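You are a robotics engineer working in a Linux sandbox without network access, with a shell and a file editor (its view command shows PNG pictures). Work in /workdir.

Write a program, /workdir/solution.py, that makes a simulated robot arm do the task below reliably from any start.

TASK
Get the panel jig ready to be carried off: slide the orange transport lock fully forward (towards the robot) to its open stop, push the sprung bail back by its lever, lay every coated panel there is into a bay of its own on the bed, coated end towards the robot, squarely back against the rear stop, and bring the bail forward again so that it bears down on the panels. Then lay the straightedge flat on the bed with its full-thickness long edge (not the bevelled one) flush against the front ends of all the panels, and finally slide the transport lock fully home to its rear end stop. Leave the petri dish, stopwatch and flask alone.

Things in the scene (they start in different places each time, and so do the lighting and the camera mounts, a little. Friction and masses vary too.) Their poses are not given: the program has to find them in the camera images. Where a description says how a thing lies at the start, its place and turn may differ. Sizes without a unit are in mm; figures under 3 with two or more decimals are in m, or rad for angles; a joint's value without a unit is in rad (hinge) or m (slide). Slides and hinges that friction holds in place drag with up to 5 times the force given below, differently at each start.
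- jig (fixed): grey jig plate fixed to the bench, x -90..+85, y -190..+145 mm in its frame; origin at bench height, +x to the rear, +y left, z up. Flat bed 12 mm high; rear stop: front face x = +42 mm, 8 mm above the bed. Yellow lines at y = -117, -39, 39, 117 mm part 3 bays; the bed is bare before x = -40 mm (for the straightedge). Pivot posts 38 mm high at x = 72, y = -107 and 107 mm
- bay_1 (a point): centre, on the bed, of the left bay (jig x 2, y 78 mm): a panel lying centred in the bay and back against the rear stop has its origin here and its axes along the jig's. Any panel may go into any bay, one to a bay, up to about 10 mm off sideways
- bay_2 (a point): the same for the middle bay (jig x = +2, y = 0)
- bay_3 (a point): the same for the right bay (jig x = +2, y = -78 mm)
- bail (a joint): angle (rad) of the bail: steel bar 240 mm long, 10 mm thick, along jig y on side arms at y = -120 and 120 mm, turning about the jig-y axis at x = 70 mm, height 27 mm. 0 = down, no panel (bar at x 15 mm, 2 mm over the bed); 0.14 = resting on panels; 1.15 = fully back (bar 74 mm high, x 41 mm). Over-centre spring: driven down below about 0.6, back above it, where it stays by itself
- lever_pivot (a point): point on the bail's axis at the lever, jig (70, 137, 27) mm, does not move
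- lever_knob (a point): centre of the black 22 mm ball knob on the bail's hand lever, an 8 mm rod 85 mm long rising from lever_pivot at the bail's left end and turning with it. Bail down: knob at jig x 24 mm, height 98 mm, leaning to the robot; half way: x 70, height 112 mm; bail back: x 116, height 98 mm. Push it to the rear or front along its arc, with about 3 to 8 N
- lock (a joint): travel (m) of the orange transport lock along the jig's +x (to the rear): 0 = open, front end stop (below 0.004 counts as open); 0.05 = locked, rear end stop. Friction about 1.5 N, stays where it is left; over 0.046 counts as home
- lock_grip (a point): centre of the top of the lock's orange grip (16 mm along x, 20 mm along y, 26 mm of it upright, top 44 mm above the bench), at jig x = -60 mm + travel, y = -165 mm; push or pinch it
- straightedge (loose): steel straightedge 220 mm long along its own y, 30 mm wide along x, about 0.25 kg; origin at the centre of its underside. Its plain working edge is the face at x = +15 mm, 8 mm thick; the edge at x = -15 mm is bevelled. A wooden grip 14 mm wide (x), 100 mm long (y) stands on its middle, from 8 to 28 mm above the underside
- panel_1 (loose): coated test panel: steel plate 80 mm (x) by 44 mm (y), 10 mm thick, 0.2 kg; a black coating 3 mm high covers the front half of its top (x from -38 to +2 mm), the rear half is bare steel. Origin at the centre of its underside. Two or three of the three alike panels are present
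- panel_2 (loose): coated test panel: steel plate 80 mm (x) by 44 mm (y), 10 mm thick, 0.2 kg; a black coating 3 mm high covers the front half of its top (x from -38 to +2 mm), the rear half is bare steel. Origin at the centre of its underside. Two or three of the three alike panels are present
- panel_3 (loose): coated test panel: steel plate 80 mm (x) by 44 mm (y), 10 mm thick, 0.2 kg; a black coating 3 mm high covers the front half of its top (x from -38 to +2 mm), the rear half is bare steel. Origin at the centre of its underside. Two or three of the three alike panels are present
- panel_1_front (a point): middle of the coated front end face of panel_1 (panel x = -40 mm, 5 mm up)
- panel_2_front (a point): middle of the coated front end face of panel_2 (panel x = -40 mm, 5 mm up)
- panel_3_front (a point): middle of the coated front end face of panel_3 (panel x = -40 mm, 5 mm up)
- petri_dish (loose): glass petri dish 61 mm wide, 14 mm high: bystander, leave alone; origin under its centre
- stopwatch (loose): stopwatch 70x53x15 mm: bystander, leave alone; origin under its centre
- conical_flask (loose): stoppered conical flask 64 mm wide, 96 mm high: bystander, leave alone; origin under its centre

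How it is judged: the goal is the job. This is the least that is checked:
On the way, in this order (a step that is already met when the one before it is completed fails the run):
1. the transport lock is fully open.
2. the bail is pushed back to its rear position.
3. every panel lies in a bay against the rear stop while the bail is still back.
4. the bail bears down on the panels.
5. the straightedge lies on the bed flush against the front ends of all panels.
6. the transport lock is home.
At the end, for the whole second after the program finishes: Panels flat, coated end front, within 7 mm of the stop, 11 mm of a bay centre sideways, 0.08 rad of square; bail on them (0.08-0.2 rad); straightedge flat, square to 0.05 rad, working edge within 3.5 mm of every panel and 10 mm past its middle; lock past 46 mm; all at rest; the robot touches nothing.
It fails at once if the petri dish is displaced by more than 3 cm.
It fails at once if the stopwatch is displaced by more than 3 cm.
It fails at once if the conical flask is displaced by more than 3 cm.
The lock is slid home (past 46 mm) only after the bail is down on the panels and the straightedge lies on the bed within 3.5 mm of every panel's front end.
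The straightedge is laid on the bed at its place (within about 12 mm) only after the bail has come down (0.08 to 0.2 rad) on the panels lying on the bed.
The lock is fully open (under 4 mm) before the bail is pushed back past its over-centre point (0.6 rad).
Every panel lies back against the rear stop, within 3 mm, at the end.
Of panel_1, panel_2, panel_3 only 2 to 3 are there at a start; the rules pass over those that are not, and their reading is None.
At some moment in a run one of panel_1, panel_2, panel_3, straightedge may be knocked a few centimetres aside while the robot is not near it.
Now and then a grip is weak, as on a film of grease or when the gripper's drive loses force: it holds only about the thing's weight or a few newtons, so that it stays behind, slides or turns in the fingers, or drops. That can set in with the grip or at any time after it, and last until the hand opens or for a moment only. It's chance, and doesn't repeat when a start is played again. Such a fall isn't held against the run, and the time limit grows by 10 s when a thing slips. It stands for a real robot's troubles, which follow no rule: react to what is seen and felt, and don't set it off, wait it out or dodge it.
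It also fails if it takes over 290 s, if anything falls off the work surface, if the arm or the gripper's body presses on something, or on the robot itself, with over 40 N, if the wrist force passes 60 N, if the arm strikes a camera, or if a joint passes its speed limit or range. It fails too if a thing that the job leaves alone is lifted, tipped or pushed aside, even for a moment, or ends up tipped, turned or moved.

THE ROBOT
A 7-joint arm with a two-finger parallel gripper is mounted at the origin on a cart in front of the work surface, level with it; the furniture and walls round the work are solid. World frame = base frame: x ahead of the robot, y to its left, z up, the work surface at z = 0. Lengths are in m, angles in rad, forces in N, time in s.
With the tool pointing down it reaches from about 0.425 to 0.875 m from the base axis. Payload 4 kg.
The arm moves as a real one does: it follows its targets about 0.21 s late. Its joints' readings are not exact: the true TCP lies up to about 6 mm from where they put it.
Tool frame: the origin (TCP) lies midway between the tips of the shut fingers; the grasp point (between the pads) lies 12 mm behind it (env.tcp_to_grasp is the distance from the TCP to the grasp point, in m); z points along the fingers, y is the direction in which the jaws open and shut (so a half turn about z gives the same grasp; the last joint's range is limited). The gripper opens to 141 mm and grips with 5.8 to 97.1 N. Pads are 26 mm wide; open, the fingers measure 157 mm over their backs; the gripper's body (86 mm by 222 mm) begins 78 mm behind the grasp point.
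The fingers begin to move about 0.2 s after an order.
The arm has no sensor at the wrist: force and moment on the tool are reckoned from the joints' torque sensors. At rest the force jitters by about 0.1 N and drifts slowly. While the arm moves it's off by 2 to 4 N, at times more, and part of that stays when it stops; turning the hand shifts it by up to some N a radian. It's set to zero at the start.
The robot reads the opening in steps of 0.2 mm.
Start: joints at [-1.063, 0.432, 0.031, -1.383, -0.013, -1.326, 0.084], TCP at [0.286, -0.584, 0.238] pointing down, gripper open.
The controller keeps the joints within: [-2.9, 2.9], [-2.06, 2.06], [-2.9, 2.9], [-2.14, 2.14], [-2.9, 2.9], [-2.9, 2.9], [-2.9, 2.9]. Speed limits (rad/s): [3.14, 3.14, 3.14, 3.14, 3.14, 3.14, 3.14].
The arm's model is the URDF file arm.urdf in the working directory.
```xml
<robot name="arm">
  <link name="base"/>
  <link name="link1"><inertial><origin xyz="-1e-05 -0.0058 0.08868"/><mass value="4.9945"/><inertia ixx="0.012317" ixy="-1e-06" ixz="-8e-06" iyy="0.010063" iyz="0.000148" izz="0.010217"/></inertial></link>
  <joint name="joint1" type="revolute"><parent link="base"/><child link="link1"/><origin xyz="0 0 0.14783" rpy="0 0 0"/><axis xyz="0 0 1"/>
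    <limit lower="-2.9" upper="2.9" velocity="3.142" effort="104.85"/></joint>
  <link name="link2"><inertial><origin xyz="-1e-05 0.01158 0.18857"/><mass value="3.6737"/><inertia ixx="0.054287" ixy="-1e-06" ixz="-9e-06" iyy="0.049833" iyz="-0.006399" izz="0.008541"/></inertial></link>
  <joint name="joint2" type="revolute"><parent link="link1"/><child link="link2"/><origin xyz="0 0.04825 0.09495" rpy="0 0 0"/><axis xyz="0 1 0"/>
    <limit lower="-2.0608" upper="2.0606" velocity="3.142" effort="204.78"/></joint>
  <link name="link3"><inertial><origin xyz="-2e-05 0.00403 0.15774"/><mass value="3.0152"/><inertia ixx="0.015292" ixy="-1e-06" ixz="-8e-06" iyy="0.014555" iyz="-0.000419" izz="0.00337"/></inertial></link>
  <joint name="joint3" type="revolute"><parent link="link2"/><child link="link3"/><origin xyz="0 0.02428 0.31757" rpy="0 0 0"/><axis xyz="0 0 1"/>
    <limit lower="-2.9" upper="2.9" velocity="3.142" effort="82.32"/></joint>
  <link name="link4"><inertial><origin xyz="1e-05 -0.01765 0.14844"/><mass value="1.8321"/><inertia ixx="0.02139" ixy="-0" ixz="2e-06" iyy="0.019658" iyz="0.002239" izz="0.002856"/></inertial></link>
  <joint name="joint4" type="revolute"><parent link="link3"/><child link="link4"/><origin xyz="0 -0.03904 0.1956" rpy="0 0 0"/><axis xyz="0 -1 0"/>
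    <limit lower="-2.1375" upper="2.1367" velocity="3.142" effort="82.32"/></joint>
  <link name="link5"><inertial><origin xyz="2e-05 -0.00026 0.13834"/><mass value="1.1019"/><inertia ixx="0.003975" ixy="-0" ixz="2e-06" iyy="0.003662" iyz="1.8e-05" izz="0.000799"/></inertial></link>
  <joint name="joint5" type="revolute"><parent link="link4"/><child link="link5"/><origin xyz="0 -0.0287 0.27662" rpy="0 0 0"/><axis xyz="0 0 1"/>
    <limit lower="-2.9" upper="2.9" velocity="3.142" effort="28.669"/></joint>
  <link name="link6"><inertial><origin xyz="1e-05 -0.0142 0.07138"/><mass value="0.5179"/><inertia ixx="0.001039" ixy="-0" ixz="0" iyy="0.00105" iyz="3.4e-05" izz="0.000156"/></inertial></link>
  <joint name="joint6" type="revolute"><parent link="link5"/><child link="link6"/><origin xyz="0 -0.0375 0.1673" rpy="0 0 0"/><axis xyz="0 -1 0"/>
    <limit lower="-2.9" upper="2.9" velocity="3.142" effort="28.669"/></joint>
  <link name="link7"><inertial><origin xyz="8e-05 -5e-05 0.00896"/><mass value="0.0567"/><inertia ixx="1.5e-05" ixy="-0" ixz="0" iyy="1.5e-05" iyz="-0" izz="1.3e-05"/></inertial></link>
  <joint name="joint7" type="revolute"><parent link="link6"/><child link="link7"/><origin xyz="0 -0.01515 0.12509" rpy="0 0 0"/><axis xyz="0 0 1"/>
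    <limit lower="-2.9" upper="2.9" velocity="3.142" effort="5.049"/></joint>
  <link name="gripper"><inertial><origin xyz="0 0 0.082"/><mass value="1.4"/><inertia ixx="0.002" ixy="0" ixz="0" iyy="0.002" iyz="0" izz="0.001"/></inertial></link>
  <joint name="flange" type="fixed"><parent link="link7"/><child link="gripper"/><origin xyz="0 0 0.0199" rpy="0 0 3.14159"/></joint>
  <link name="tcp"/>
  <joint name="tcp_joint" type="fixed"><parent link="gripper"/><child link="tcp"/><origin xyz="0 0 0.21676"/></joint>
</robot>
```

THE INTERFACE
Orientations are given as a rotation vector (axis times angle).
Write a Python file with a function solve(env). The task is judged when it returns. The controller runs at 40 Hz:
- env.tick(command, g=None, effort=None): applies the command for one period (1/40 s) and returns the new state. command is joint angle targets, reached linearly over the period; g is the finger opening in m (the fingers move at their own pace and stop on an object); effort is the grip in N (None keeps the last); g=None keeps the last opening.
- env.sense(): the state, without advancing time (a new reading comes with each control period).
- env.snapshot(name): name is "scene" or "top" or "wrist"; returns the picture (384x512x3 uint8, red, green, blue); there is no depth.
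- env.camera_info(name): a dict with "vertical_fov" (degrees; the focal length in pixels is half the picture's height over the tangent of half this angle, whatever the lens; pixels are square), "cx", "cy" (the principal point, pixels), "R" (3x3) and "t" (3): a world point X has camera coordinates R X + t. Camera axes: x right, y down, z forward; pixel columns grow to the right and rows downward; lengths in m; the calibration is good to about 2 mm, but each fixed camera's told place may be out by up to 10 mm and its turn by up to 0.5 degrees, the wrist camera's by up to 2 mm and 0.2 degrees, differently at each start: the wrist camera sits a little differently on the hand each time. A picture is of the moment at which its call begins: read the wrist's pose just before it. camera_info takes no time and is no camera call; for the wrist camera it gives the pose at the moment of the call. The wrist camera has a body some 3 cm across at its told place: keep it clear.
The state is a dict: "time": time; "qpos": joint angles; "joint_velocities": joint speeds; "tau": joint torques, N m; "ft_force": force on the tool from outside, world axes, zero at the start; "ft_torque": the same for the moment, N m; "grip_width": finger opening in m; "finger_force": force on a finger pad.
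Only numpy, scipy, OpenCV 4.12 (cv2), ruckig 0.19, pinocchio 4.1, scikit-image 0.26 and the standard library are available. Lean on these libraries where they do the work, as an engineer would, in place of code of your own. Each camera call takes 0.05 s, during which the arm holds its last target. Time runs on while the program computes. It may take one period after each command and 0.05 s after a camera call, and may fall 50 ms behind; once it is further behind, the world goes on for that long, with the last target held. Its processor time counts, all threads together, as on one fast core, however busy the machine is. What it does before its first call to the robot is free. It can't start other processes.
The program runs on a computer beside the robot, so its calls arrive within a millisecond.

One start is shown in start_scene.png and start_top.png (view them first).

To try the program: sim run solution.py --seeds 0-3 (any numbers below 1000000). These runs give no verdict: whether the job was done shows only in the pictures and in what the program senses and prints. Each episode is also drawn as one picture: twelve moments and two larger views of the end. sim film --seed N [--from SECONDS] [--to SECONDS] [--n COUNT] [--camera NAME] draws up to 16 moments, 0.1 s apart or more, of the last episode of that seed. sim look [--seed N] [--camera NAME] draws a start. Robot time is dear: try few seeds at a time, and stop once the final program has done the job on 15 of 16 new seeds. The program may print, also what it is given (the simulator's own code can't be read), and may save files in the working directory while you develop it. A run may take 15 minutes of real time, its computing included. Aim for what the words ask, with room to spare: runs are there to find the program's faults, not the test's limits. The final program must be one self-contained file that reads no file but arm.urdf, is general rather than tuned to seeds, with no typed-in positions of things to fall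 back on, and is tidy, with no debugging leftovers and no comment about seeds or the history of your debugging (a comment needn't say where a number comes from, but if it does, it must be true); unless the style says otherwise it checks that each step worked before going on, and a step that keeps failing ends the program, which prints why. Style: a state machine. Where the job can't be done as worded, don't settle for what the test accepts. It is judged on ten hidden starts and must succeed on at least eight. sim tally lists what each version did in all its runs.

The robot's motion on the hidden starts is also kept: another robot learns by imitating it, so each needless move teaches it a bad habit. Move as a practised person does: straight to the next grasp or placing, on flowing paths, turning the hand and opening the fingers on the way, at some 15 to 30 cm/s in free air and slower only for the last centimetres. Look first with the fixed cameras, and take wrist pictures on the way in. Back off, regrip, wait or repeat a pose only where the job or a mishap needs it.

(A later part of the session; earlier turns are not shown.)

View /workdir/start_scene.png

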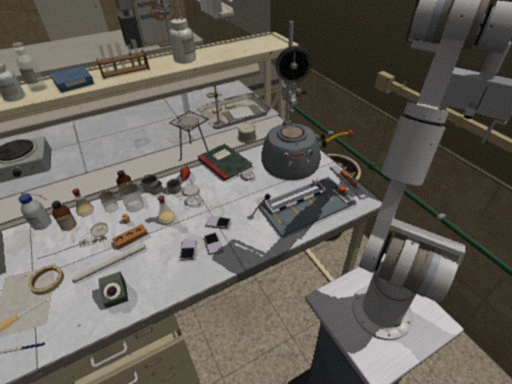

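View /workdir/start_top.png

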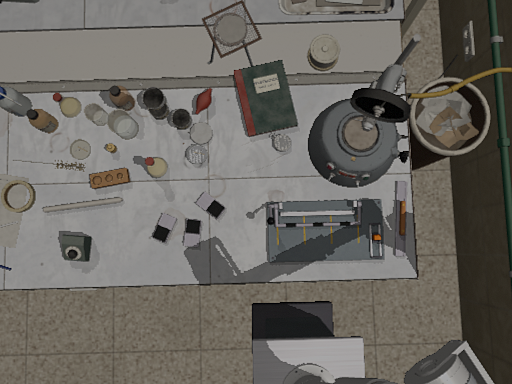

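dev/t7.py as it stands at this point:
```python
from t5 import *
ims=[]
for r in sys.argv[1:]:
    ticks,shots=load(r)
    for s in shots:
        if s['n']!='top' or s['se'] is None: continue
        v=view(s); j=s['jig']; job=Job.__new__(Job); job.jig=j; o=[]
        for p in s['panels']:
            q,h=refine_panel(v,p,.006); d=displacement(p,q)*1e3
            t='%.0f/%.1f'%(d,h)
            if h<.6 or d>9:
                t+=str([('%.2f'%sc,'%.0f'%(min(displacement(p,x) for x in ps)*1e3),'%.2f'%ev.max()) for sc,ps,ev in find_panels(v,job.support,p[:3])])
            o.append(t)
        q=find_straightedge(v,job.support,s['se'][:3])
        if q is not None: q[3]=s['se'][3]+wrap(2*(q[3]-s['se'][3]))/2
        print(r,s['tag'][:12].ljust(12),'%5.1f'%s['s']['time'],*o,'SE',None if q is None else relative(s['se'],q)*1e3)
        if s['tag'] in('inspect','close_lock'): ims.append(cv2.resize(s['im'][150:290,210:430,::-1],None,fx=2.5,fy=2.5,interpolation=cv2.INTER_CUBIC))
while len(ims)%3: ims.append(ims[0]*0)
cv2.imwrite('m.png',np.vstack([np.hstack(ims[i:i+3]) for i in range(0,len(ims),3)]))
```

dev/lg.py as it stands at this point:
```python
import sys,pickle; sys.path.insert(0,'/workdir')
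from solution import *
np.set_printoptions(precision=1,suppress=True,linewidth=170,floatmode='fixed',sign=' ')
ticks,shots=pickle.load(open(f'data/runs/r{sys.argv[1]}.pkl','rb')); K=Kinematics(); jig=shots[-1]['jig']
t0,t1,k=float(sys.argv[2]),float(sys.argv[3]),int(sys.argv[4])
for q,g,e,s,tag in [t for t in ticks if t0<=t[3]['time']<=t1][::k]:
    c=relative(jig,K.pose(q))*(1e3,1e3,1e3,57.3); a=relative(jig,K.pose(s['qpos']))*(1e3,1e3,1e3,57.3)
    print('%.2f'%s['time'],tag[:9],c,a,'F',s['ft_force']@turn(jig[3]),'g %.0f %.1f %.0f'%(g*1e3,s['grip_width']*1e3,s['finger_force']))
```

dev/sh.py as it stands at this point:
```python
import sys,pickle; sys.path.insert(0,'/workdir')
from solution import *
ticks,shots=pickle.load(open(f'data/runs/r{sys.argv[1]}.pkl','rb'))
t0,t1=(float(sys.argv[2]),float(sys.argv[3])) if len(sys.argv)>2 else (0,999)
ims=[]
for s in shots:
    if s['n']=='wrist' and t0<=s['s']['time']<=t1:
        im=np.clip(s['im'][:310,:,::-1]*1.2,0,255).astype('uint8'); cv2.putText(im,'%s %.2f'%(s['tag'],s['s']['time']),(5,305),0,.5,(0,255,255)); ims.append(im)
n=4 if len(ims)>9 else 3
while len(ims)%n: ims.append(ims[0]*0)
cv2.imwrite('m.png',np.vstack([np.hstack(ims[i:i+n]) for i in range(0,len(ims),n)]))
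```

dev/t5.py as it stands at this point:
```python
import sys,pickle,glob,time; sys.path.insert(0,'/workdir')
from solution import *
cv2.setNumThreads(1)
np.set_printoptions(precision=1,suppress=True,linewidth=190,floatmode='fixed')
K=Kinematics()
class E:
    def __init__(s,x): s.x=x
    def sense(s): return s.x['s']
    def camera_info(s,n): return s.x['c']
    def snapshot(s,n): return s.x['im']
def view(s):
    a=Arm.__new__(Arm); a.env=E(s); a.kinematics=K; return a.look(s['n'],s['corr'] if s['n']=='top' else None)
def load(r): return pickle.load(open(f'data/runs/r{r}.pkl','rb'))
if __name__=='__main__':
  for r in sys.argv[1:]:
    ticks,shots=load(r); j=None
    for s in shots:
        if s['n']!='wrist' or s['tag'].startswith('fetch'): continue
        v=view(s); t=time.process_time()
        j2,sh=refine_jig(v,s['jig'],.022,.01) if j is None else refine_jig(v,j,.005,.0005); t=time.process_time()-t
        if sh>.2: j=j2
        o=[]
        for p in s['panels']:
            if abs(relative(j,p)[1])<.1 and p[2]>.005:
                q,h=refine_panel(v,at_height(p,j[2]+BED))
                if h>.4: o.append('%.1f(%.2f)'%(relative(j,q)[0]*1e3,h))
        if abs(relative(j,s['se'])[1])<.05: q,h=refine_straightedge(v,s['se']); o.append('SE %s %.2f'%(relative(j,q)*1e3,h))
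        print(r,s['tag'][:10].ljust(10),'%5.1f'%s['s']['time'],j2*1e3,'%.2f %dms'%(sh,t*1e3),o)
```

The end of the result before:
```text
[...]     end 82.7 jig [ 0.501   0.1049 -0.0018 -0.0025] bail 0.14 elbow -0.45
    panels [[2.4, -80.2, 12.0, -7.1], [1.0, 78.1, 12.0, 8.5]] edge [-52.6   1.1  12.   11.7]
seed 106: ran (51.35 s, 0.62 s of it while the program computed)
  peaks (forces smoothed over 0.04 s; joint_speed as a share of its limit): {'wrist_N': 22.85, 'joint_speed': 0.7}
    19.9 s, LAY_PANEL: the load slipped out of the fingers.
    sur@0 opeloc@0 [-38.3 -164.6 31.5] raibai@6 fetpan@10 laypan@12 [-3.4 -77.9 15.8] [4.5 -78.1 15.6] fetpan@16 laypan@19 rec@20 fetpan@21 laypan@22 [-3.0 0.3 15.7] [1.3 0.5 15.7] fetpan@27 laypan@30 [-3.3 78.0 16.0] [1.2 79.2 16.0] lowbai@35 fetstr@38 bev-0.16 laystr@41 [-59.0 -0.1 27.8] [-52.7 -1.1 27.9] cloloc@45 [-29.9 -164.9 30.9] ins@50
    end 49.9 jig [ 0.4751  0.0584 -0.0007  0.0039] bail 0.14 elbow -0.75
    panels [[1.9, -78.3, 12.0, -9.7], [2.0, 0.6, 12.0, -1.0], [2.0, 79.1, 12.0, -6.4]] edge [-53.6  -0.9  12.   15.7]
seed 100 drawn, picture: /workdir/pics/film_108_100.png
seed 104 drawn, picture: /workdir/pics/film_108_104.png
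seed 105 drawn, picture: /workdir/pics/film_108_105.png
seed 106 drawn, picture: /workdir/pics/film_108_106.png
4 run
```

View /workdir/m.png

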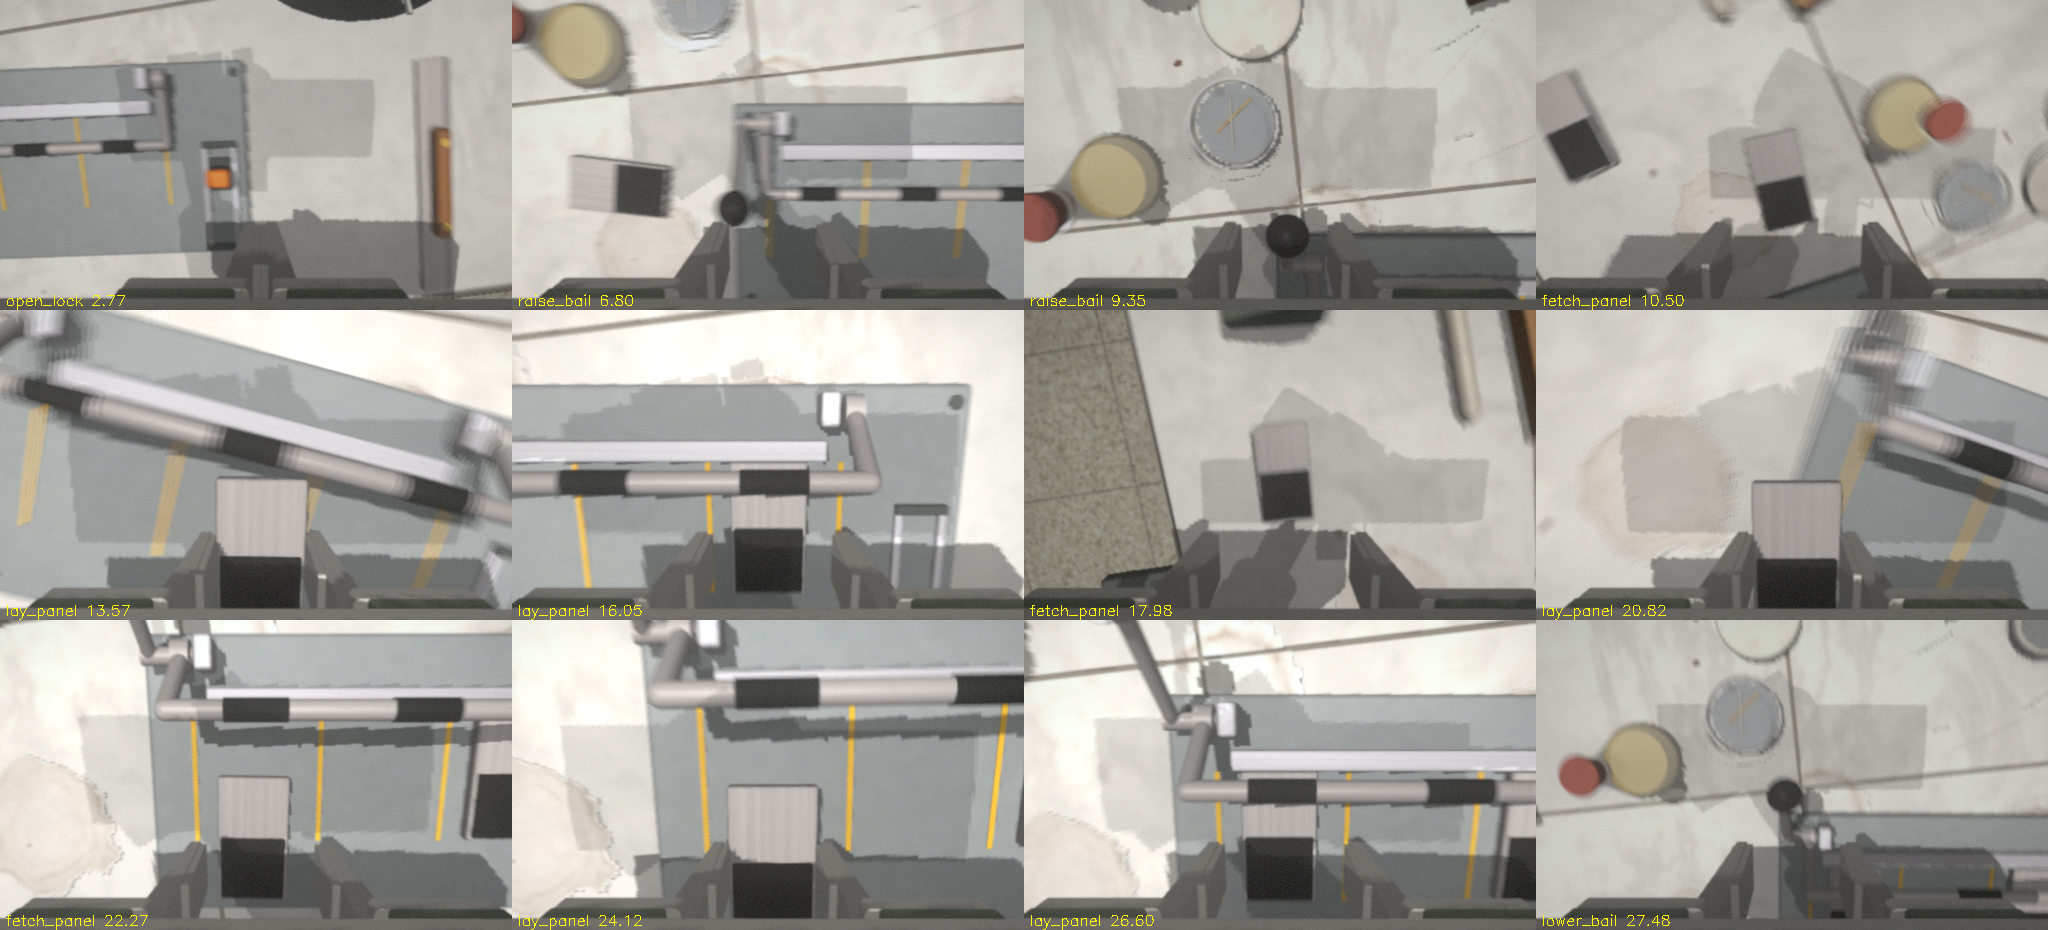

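```bash
cd /workdir && python dev/t7.py 105 | cut -c1-220; python dev/lg.py 105 31 33 2; python dev/sh.py 105 26 52
```

View /workdir/m.png

```text
105 raise_bail     9.4 0/0.0[] 0/0.0[] SE [ 0.1 -0.1 -0.0 -2.0]
105 lay_panel     15.4 0/0.0[] 0/1.0 SE [ 0.1 -1.5 -0.0 -1.3]
105 lay_panel     22.3 2/1.0 0/0.0[] SE [ 0.1 -1.4 -0.0 -2.0]
105 lower_bail    25.1 2/1.0 11/0.5[('0.55', '4', '0.35')] SE [ 0.1 -0.1 -0.0 -1.4]
105 lower_bail    26.1 3/1.0 4/1.0 SE [ 0.1 -0.1 -0.0 -1.0]
105 fetch_straig  29.6 3/1.0 2/1.0 SE None
105 fetch_straig  34.2 5/1.0 0/0.0[('0.39', '84', '0.69')] SE None
105 fetch_straig  40.1 4/1.0 0/0.0[('0.32', '84', '0.68')] SE None
105 fetch_straig  45.0 5/1.0 0/0.0[('0.36', '84', '0.66')] SE None
105 fetch_straig  50.5 5/1.0 0/0.0[('0.36', '84', '0.52')] SE None
105 raise_bail    59.8 2/1.0 9/0.3[('0.85', '37', '0.33')] SE [-1.8 -3.2  0.0 -9.4]
105 lay_panel     64.5 2/1.0 0/0.0[] SE [ -1.8  -3.2   0.0 -11.5]
105 lower_bail    69.4 2/1.0 1/1.0 SE [ -1.8  -3.2   0.0 -10.5]
105 lower_bail    70.4 2/1.0 1/1.0 SE [ -1.8  -3.2   0.0 -10.6]
105 fetch_straig  73.9 2/1.0 1/1.0 SE None
105 close_lock    80.2 4/1.0 1/1.0 SE [ -0.7  -0.0   0.0 -13.2]
105 inspect       82.7 0/0.0[] 1/1.0 SE [ -0.7   2.3   0.0 -13.7]
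105 end           82.7 0/0.0[('0.22', '40', '0.70')] 1/1.0 SE [ -0.7   2.2   0.0 -14.1]
31.01 lay_strai [ -63.2 -104.3   72.4  -53.7] [ -61.6 -160.1   72.9  -34.6] F [-1.4 -0.7 -2.8] g 0 13.8 35
31.06 lay_strai [-63.1 -90.7  72.4 -58.4] [ -61.3 -146.6   72.9  -39.3] F [-1.8  0.0 -1.8] g 0 13.8 35
31.11 lay_strai [-62.9 -77.0  72.4 -63.1] [ -61.1 -133.0   73.0  -43.9] F [-2.0  0.4 -2.8] g 0 13.8 35
31.16 lay_strai [-62.7 -63.3  72.4 -67.9] [ -60.9 -119.3   73.2  -48.7] F [-0.6 -1.3 -2.7] g 0 13.8 35
31.21 lay_strai [-62.6 -49.5  72.4 -72.6] [ -61.5 -105.7   73.4  -53.4] F [-0.5  0.4 -2.5] g 0 13.8 35
31.26 lay_strai [-62.4 -36.3  72.4 -77.2] [-62.5 -92.1  73.5 -58.2] F [ 0.3 -0.4 -1.4] g 0 13.8 35
31.31 lay_strai [-62.3 -24.9  72.4 -81.1] [-63.7 -78.6  73.5 -62.9] F [ 0.5 -1.1 -2.7] g 0 13.8 35
31.36 lay_strai [-62.2 -15.7  72.4 -84.3] [-63.5 -64.9  73.5 -67.6] F [ 0.2 -0.3 -2.5] g 0 13.8 35
31.41 lay_strai [-62.1  -8.7  72.4 -86.7] [-63.0 -51.2  73.6 -71.9] F [ 0.6 -0.9 -2.6] g 0 13.8 35
31.51 lay_strai [-62.0  -3.8  72.3 -88.3] [-61.9 -26.7  73.6 -78.9] F [ 1.6  1.0 -1.7] g 0 13.8 35
31.56 lay_strai [-61.5  -0.5  71.3 -89.3] [-61.6 -19.3  73.8 -81.5] F [ 1.7 -0.3 -1.8] g 0 13.8 35
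31.61 lay_strai [-60.9   1.7  68.5 -89.8] [-61.9 -13.4  73.7 -83.7] F [ 1.7  0.2 -1.2] g 0 13.8 20
31.66 lay_strai [-60.4   2.7  63.6 -89.9] [-62.1  -8.3  73.2 -85.5] F [ 2.3 -0.9 -2.5] g 0 13.6 35
31.71 lay_strai [-60.3   2.9  57.2 -89.9] [-62.3  -4.3  72.1 -86.8] F [ 2.1 -0.8 -1.4] g 0 13.6 35
31.76 lay_strai [-60.3   2.9  50.1 -89.9] [-62.3  -1.2  69.9 -87.7] F [ 2.2 -1.2 -1.7] g 0 13.6 35
31.81 lay_strai [-60.3   2.9  43.3 -89.9] [-62.1   1.0  66.6 -88.4] F [ 1.8 -1.1 -1.9] g 0 13.6 35
31.86 lay_strai [-60.3   2.9  37.5 -89.9] [-61.2   2.6  62.3 -88.9] F [ 1.6 -1.2 -1.7] g 0 13.6 35
31.91 lay_strai [-60.3   2.9  33.7 -89.9] [-59.2   3.8  57.0 -89.2] F [ 2.0 -0.3 -1.7] g 0 13.6 35
31.96 lay_strai [-60.3   2.9  31.8 -89.9] [-57.6   4.4  51.2 -89.4] F [ 2.9 -0.2 -1.9] g 0 13.6 35
32.01 lay_strai [-60.3   2.9  30.7 -89.9] [-58.2   4.3  45.7 -89.6] F [ 1.7 -0.2 -2.3] g 0 13.6 35
32.06 lay_strai [-60.3   2.9  29.9 -89.9] [-58.8   3.6  41.4 -89.8] F [ 1.5 -1.7  4.0] g 0 13.6 35
32.11 lay_strai [-60.1   2.9  42.3 -89.9] [-58.6   3.2  40.0 -89.8] F [-3.7  1.8 43.0] g 0 13.6 35
32.16 recover [-60.1   2.9  41.0 -89.9] [-58.6   3.2  40.0 -89.8] F [-3.5 -1.0 38.1] g 30 13.6 35
32.21 recover [-60.1   2.9  41.0 -89.9] [-58.6   3.2  40.1 -89.8] F [-3.4 -0.1 33.2] g 30 13.6 35
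32.26 recover [-60.1   2.9  41.0 -89.9] [-58.7   3.2  40.2 -89.8] F [-0.5 -1.1 24.6] g 30 13.6 35
32.31 recover [-60.1   2.9  41.0 -89.9] [-58.7   3.2  40.2 -89.8] F [ 1.4 -1.1 19.1] g 30 13.6 35
32.36 recover [-60.1   2.9  41.0 -89.9] [-58.8   3.3  39.3 -89.8] F [ 1.6 -0.1 -2.2] g 30 16.7 0
32.41 recover [-60.1   2.9  41.0 -89.9] [-59.2   3.1  39.9 -89.9] F [ 1.8 -0.8  2.9] g 30 22.4 0
32.46 recover [-60.1   2.9  41.0 -89.9] [-59.8   3.0  39.4 -89.9] F [ 1.2  0.1 -1.4] g 30 27.0 0
32.51 recover [-60.1   2.9  41.5 -89.9] [-60.4   2.7  39.7 -89.9] F [ 1.8 -0.5  0.4] g 30 28.7 0
32.56 recover [-60.1   2.9  43.3 -89.9] [-60.9   2.6  39.7 -90.0] F [ 1.2 -0.4  0.1] g 30 29.3 0
32.61 recover [-60.1   2.9  47.1 -89.9] [-61.0   2.4  39.9 -90.0] F [ 1.6 -0.4 -0.3] g 30 29.4 0
32.66 recover [-60.1   2.9  53.2 -89.9] [-61.1   2.3  40.6 -90.0] F [ 1.7 -0.3 -0.4] g 30 29.6 0
32.71 recover [-60.1   2.9  61.6 -89.9] [-61.5   2.0  42.1 -90.0] F [ 1.5 -0.5 -1.0] g 30 29.6 0
32.76 recover [-60.1   2.9  71.7 -89.9] [-62.2   1.6  45.0 -90.0] F [ 1.4 -0.4 -1.7] g 30 29.6 0
32.81 recover [-60.1   2.9  82.8 -89.9] [-63.0   1.1  49.8 -90.1] F [ 1.7 -0.8 -1.9] g 30 29.6 0
32.86 recover [-60.1   2.9  93.9 -89.9] [-63.0   0.7  56.5 -90.1] F [ 1.6 -1.4 -1.6] g 30 29.6 0
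32.91 recover [-60.1   2.9 104.2 -89.9] [-62.4   0.5  64.6 -90.2] F [ 1.9 -0.8 -1.1] g 30 29.6 0
32.96 fetch_str [-60.1   2.9 112.8 -89.9] [-61.8   0.2  73.7 -90.2] F [ 2.0 -0.7 -0.3] g 38 29.6 0
```

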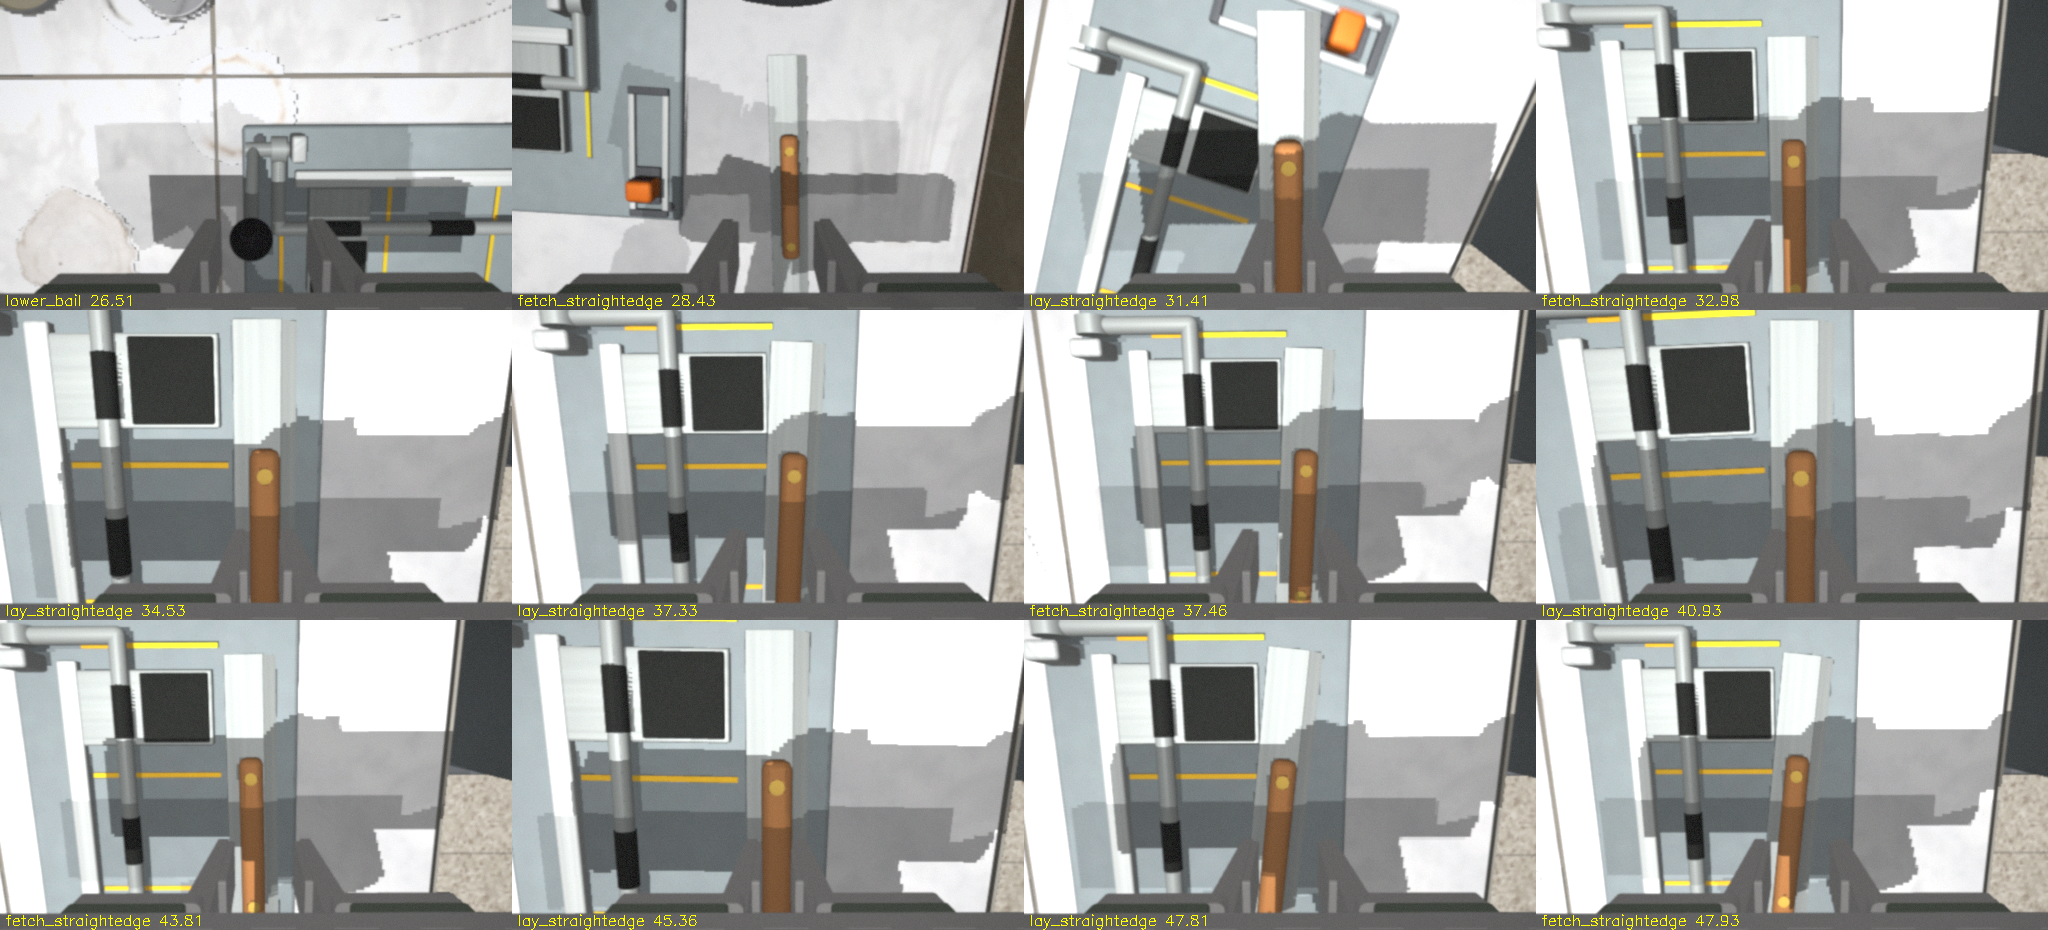

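```bash
cd /workdir && cat > dev/t13.py <<'E'
from t5 import *
ims=[]
for r in sys.argv[1:]:
    ticks,shots=load(r)
    w=[s for s in shots if s['tag']=='lay_straightedge' and s['n']=='wrist'][0]
    o=[]
    for cam in ('top','scene'):
        c=[s for s in shots if s['n']==cam][0]
        for q,g,e,st,tag in ticks:
            if w['s']['time']-.5<st['time']<=w['s']['time']+.01 and round(st['time']*40)%3==0 or abs(st['time']-w['s']['time'])<.013:
                v=view(dict(c,s=st,corr=w['corr'])); y=relative(w['jig'],v.hand)[1]
                vis=[np.isfinite(v.sample(v.grey,to_world(compose(w['jig'],BAY_X,b,BED),outline(COATING)[:,:3]))).mean() for b in (0,.078)]
                o.append('%.0f:%.1f/%.1f'%(y*1e3,*vis))
        o.append('|')
    print(r,*o)
    s=[s for s in shots if s['n']=='scene'][-1]; v=view(s); u=v.project(s['jig'][:3]).astype(int)
    ims.append(cv2.resize(s['im'][u[1]-45:u[1]+35,u[0]-55:u[0]+55,::-1],None,fx=4,fy=4,interpolation=cv2.INTER_CUBIC))
cv2.imwrite('m.png',np.vstack([np.hstack(ims[i:i+4]) for i in range(0,len(ims),4)]))
E
python dev/t13.py 100 101 102 103 104 105 106 35 27 20 14 11
```

View /workdir/m.png

```text
100 -189:1.0/1.0 -167:1.0/1.0 -146:1.0/1.0 -125:1.0/1.0 -103:0.7/1.0 -82:0.3/1.0 -60:0.0/1.0 -53:0.0/0.9 | -189:1.0/1.0 -167:1.0/1.0 -146:1.0/1.0 -125:1.0/1.0 -103:1.0/1.0 -82:1.0/1.0 -60:1.0/1.0 -53:1.0/1.0 |
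101 -193:1.0/1.0 -171:1.0/1.0 -149:1.0/1.0 -128:1.0/1.0 -106:1.0/1.0 -85:0.5/1.0 -63:0.0/1.0 -56:0.0/1.0 | -193:1.0/1.0 -171:1.0/1.0 -149:1.0/1.0 -128:1.0/1.0 -106:1.0/1.0 -85:1.0/1.0 -63:1.0/1.0 -56:1.0/1.0 |
102 -148:1.0/1.0 -131:1.0/1.0 -114:1.0/1.0 -97:1.0/1.0 -80:0.8/1.0 -63:0.5/1.0 -47:0.1/1.0 -42:0.1/1.0 | -148:1.0/1.0 -131:1.0/1.0 -114:1.0/1.0 -97:1.0/1.0 -80:1.0/1.0 -63:1.0/1.0 -47:1.0/1.0 -42:1.0/1.0 |
103 -171:1.0/1.0 -150:1.0/1.0 -129:1.0/1.0 -108:1.0/1.0 -86:0.7/1.0 -65:0.4/1.0 -51:0.1/1.0 | -171:1.0/1.0 -150:1.0/1.0 -129:1.0/1.0 -108:1.0/1.0 -86:1.0/1.0 -65:1.0/1.0 -51:1.0/1.0 |
104 -158:1.0/1.0 -139:1.0/1.0 -119:1.0/1.0 -100:1.0/1.0 -80:0.6/1.0 -61:0.3/1.0 -48:0.0/1.0 | -158:1.0/1.0 -139:1.0/1.0 -119:1.0/1.0 -100:1.0/1.0 -80:1.0/1.0 -61:1.0/1.0 -48:1.0/1.0 |
105 -166:1.0/1.0 -146:1.0/1.0 -126:0.9/1.0 -105:0.9/1.0 -85:0.6/1.0 -64:0.2/1.0 -51:0.0/1.0 | -166:1.0/1.0 -146:1.0/1.0 -126:1.0/1.0 -105:1.0/1.0 -85:1.0/1.0 -64:1.0/1.0 -51:1.0/1.0 |
106 -176:1.0/1.0 -155:1.0/1.0 -135:1.0/1.0 -114:1.0/1.0 -93:0.7/1.0 -72:0.4/1.0 -51:0.0/1.0 | -176:1.0/1.0 -155:1.0/1.0 -135:1.0/1.0 -114:1.0/1.0 -93:1.0/1.0 -72:1.0/1.0 -51:1.0/1.0 |
35 -131:0.9/1.0 -115:0.7/1.0 -100:0.6/1.0 -85:0.4/1.0 -69:0.2/0.9 -54:0.2/0.7 -39:0.0/0.6 | -131:1.0/1.0 -115:1.0/1.0 -100:1.0/1.0 -85:0.7/1.0 -69:0.5/1.0 -54:0.0/1.0 -39:0.0/1.0 |
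27 -183:1.0/1.0 -161:1.0/1.0 -139:1.0/1.0 -118:1.0/1.0 -96:0.7/1.0 -75:0.3/1.0 -53:0.0/1.0 | -183:1.0/1.0 -161:1.0/1.0 -139:1.0/1.0 -118:1.0/1.0 -96:1.0/1.0 -75:1.0/1.0 -53:1.0/1.0 |
20 -135:1.0/1.0 -120:1.0/1.0 -104:1.0/1.0 -89:0.9/1.0 -73:0.8/1.0 -58:0.5/1.0 -43:0.4/1.0 -37:0.3/1.0 | -135:1.0/1.0 -120:1.0/1.0 -104:1.0/1.0 -89:1.0/1.0 -73:1.0/1.0 -58:1.0/1.0 -43:1.0/1.0 -37:1.0/1.0 |
14 -143:1.0/1.0 -126:1.0/1.0 -110:1.0/1.0 -94:0.9/1.0 -77:0.5/1.0 -61:0.4/1.0 -46:0.0/1.0 | -143:1.0/1.0 -126:1.0/1.0 -110:1.0/1.0 -94:1.0/1.0 -77:1.0/1.0 -61:1.0/1.0 -46:1.0/1.0 |
11 -148:1.0/1.0 -132:1.0/1.0 -116:1.0/1.0 -100:1.0/1.0 -83:1.0/1.0 -67:0.7/1.0 -51:0.5/1.0 -45:0.4/1.0 | -148:1.0/1.0 -132:1.0/1.0 -116:1.0/1.0 -100:1.0/1.0 -83:1.0/1.0 -67:1.0/1.0 -51:1.0/1.0 -45:1.0/1.0 |
```

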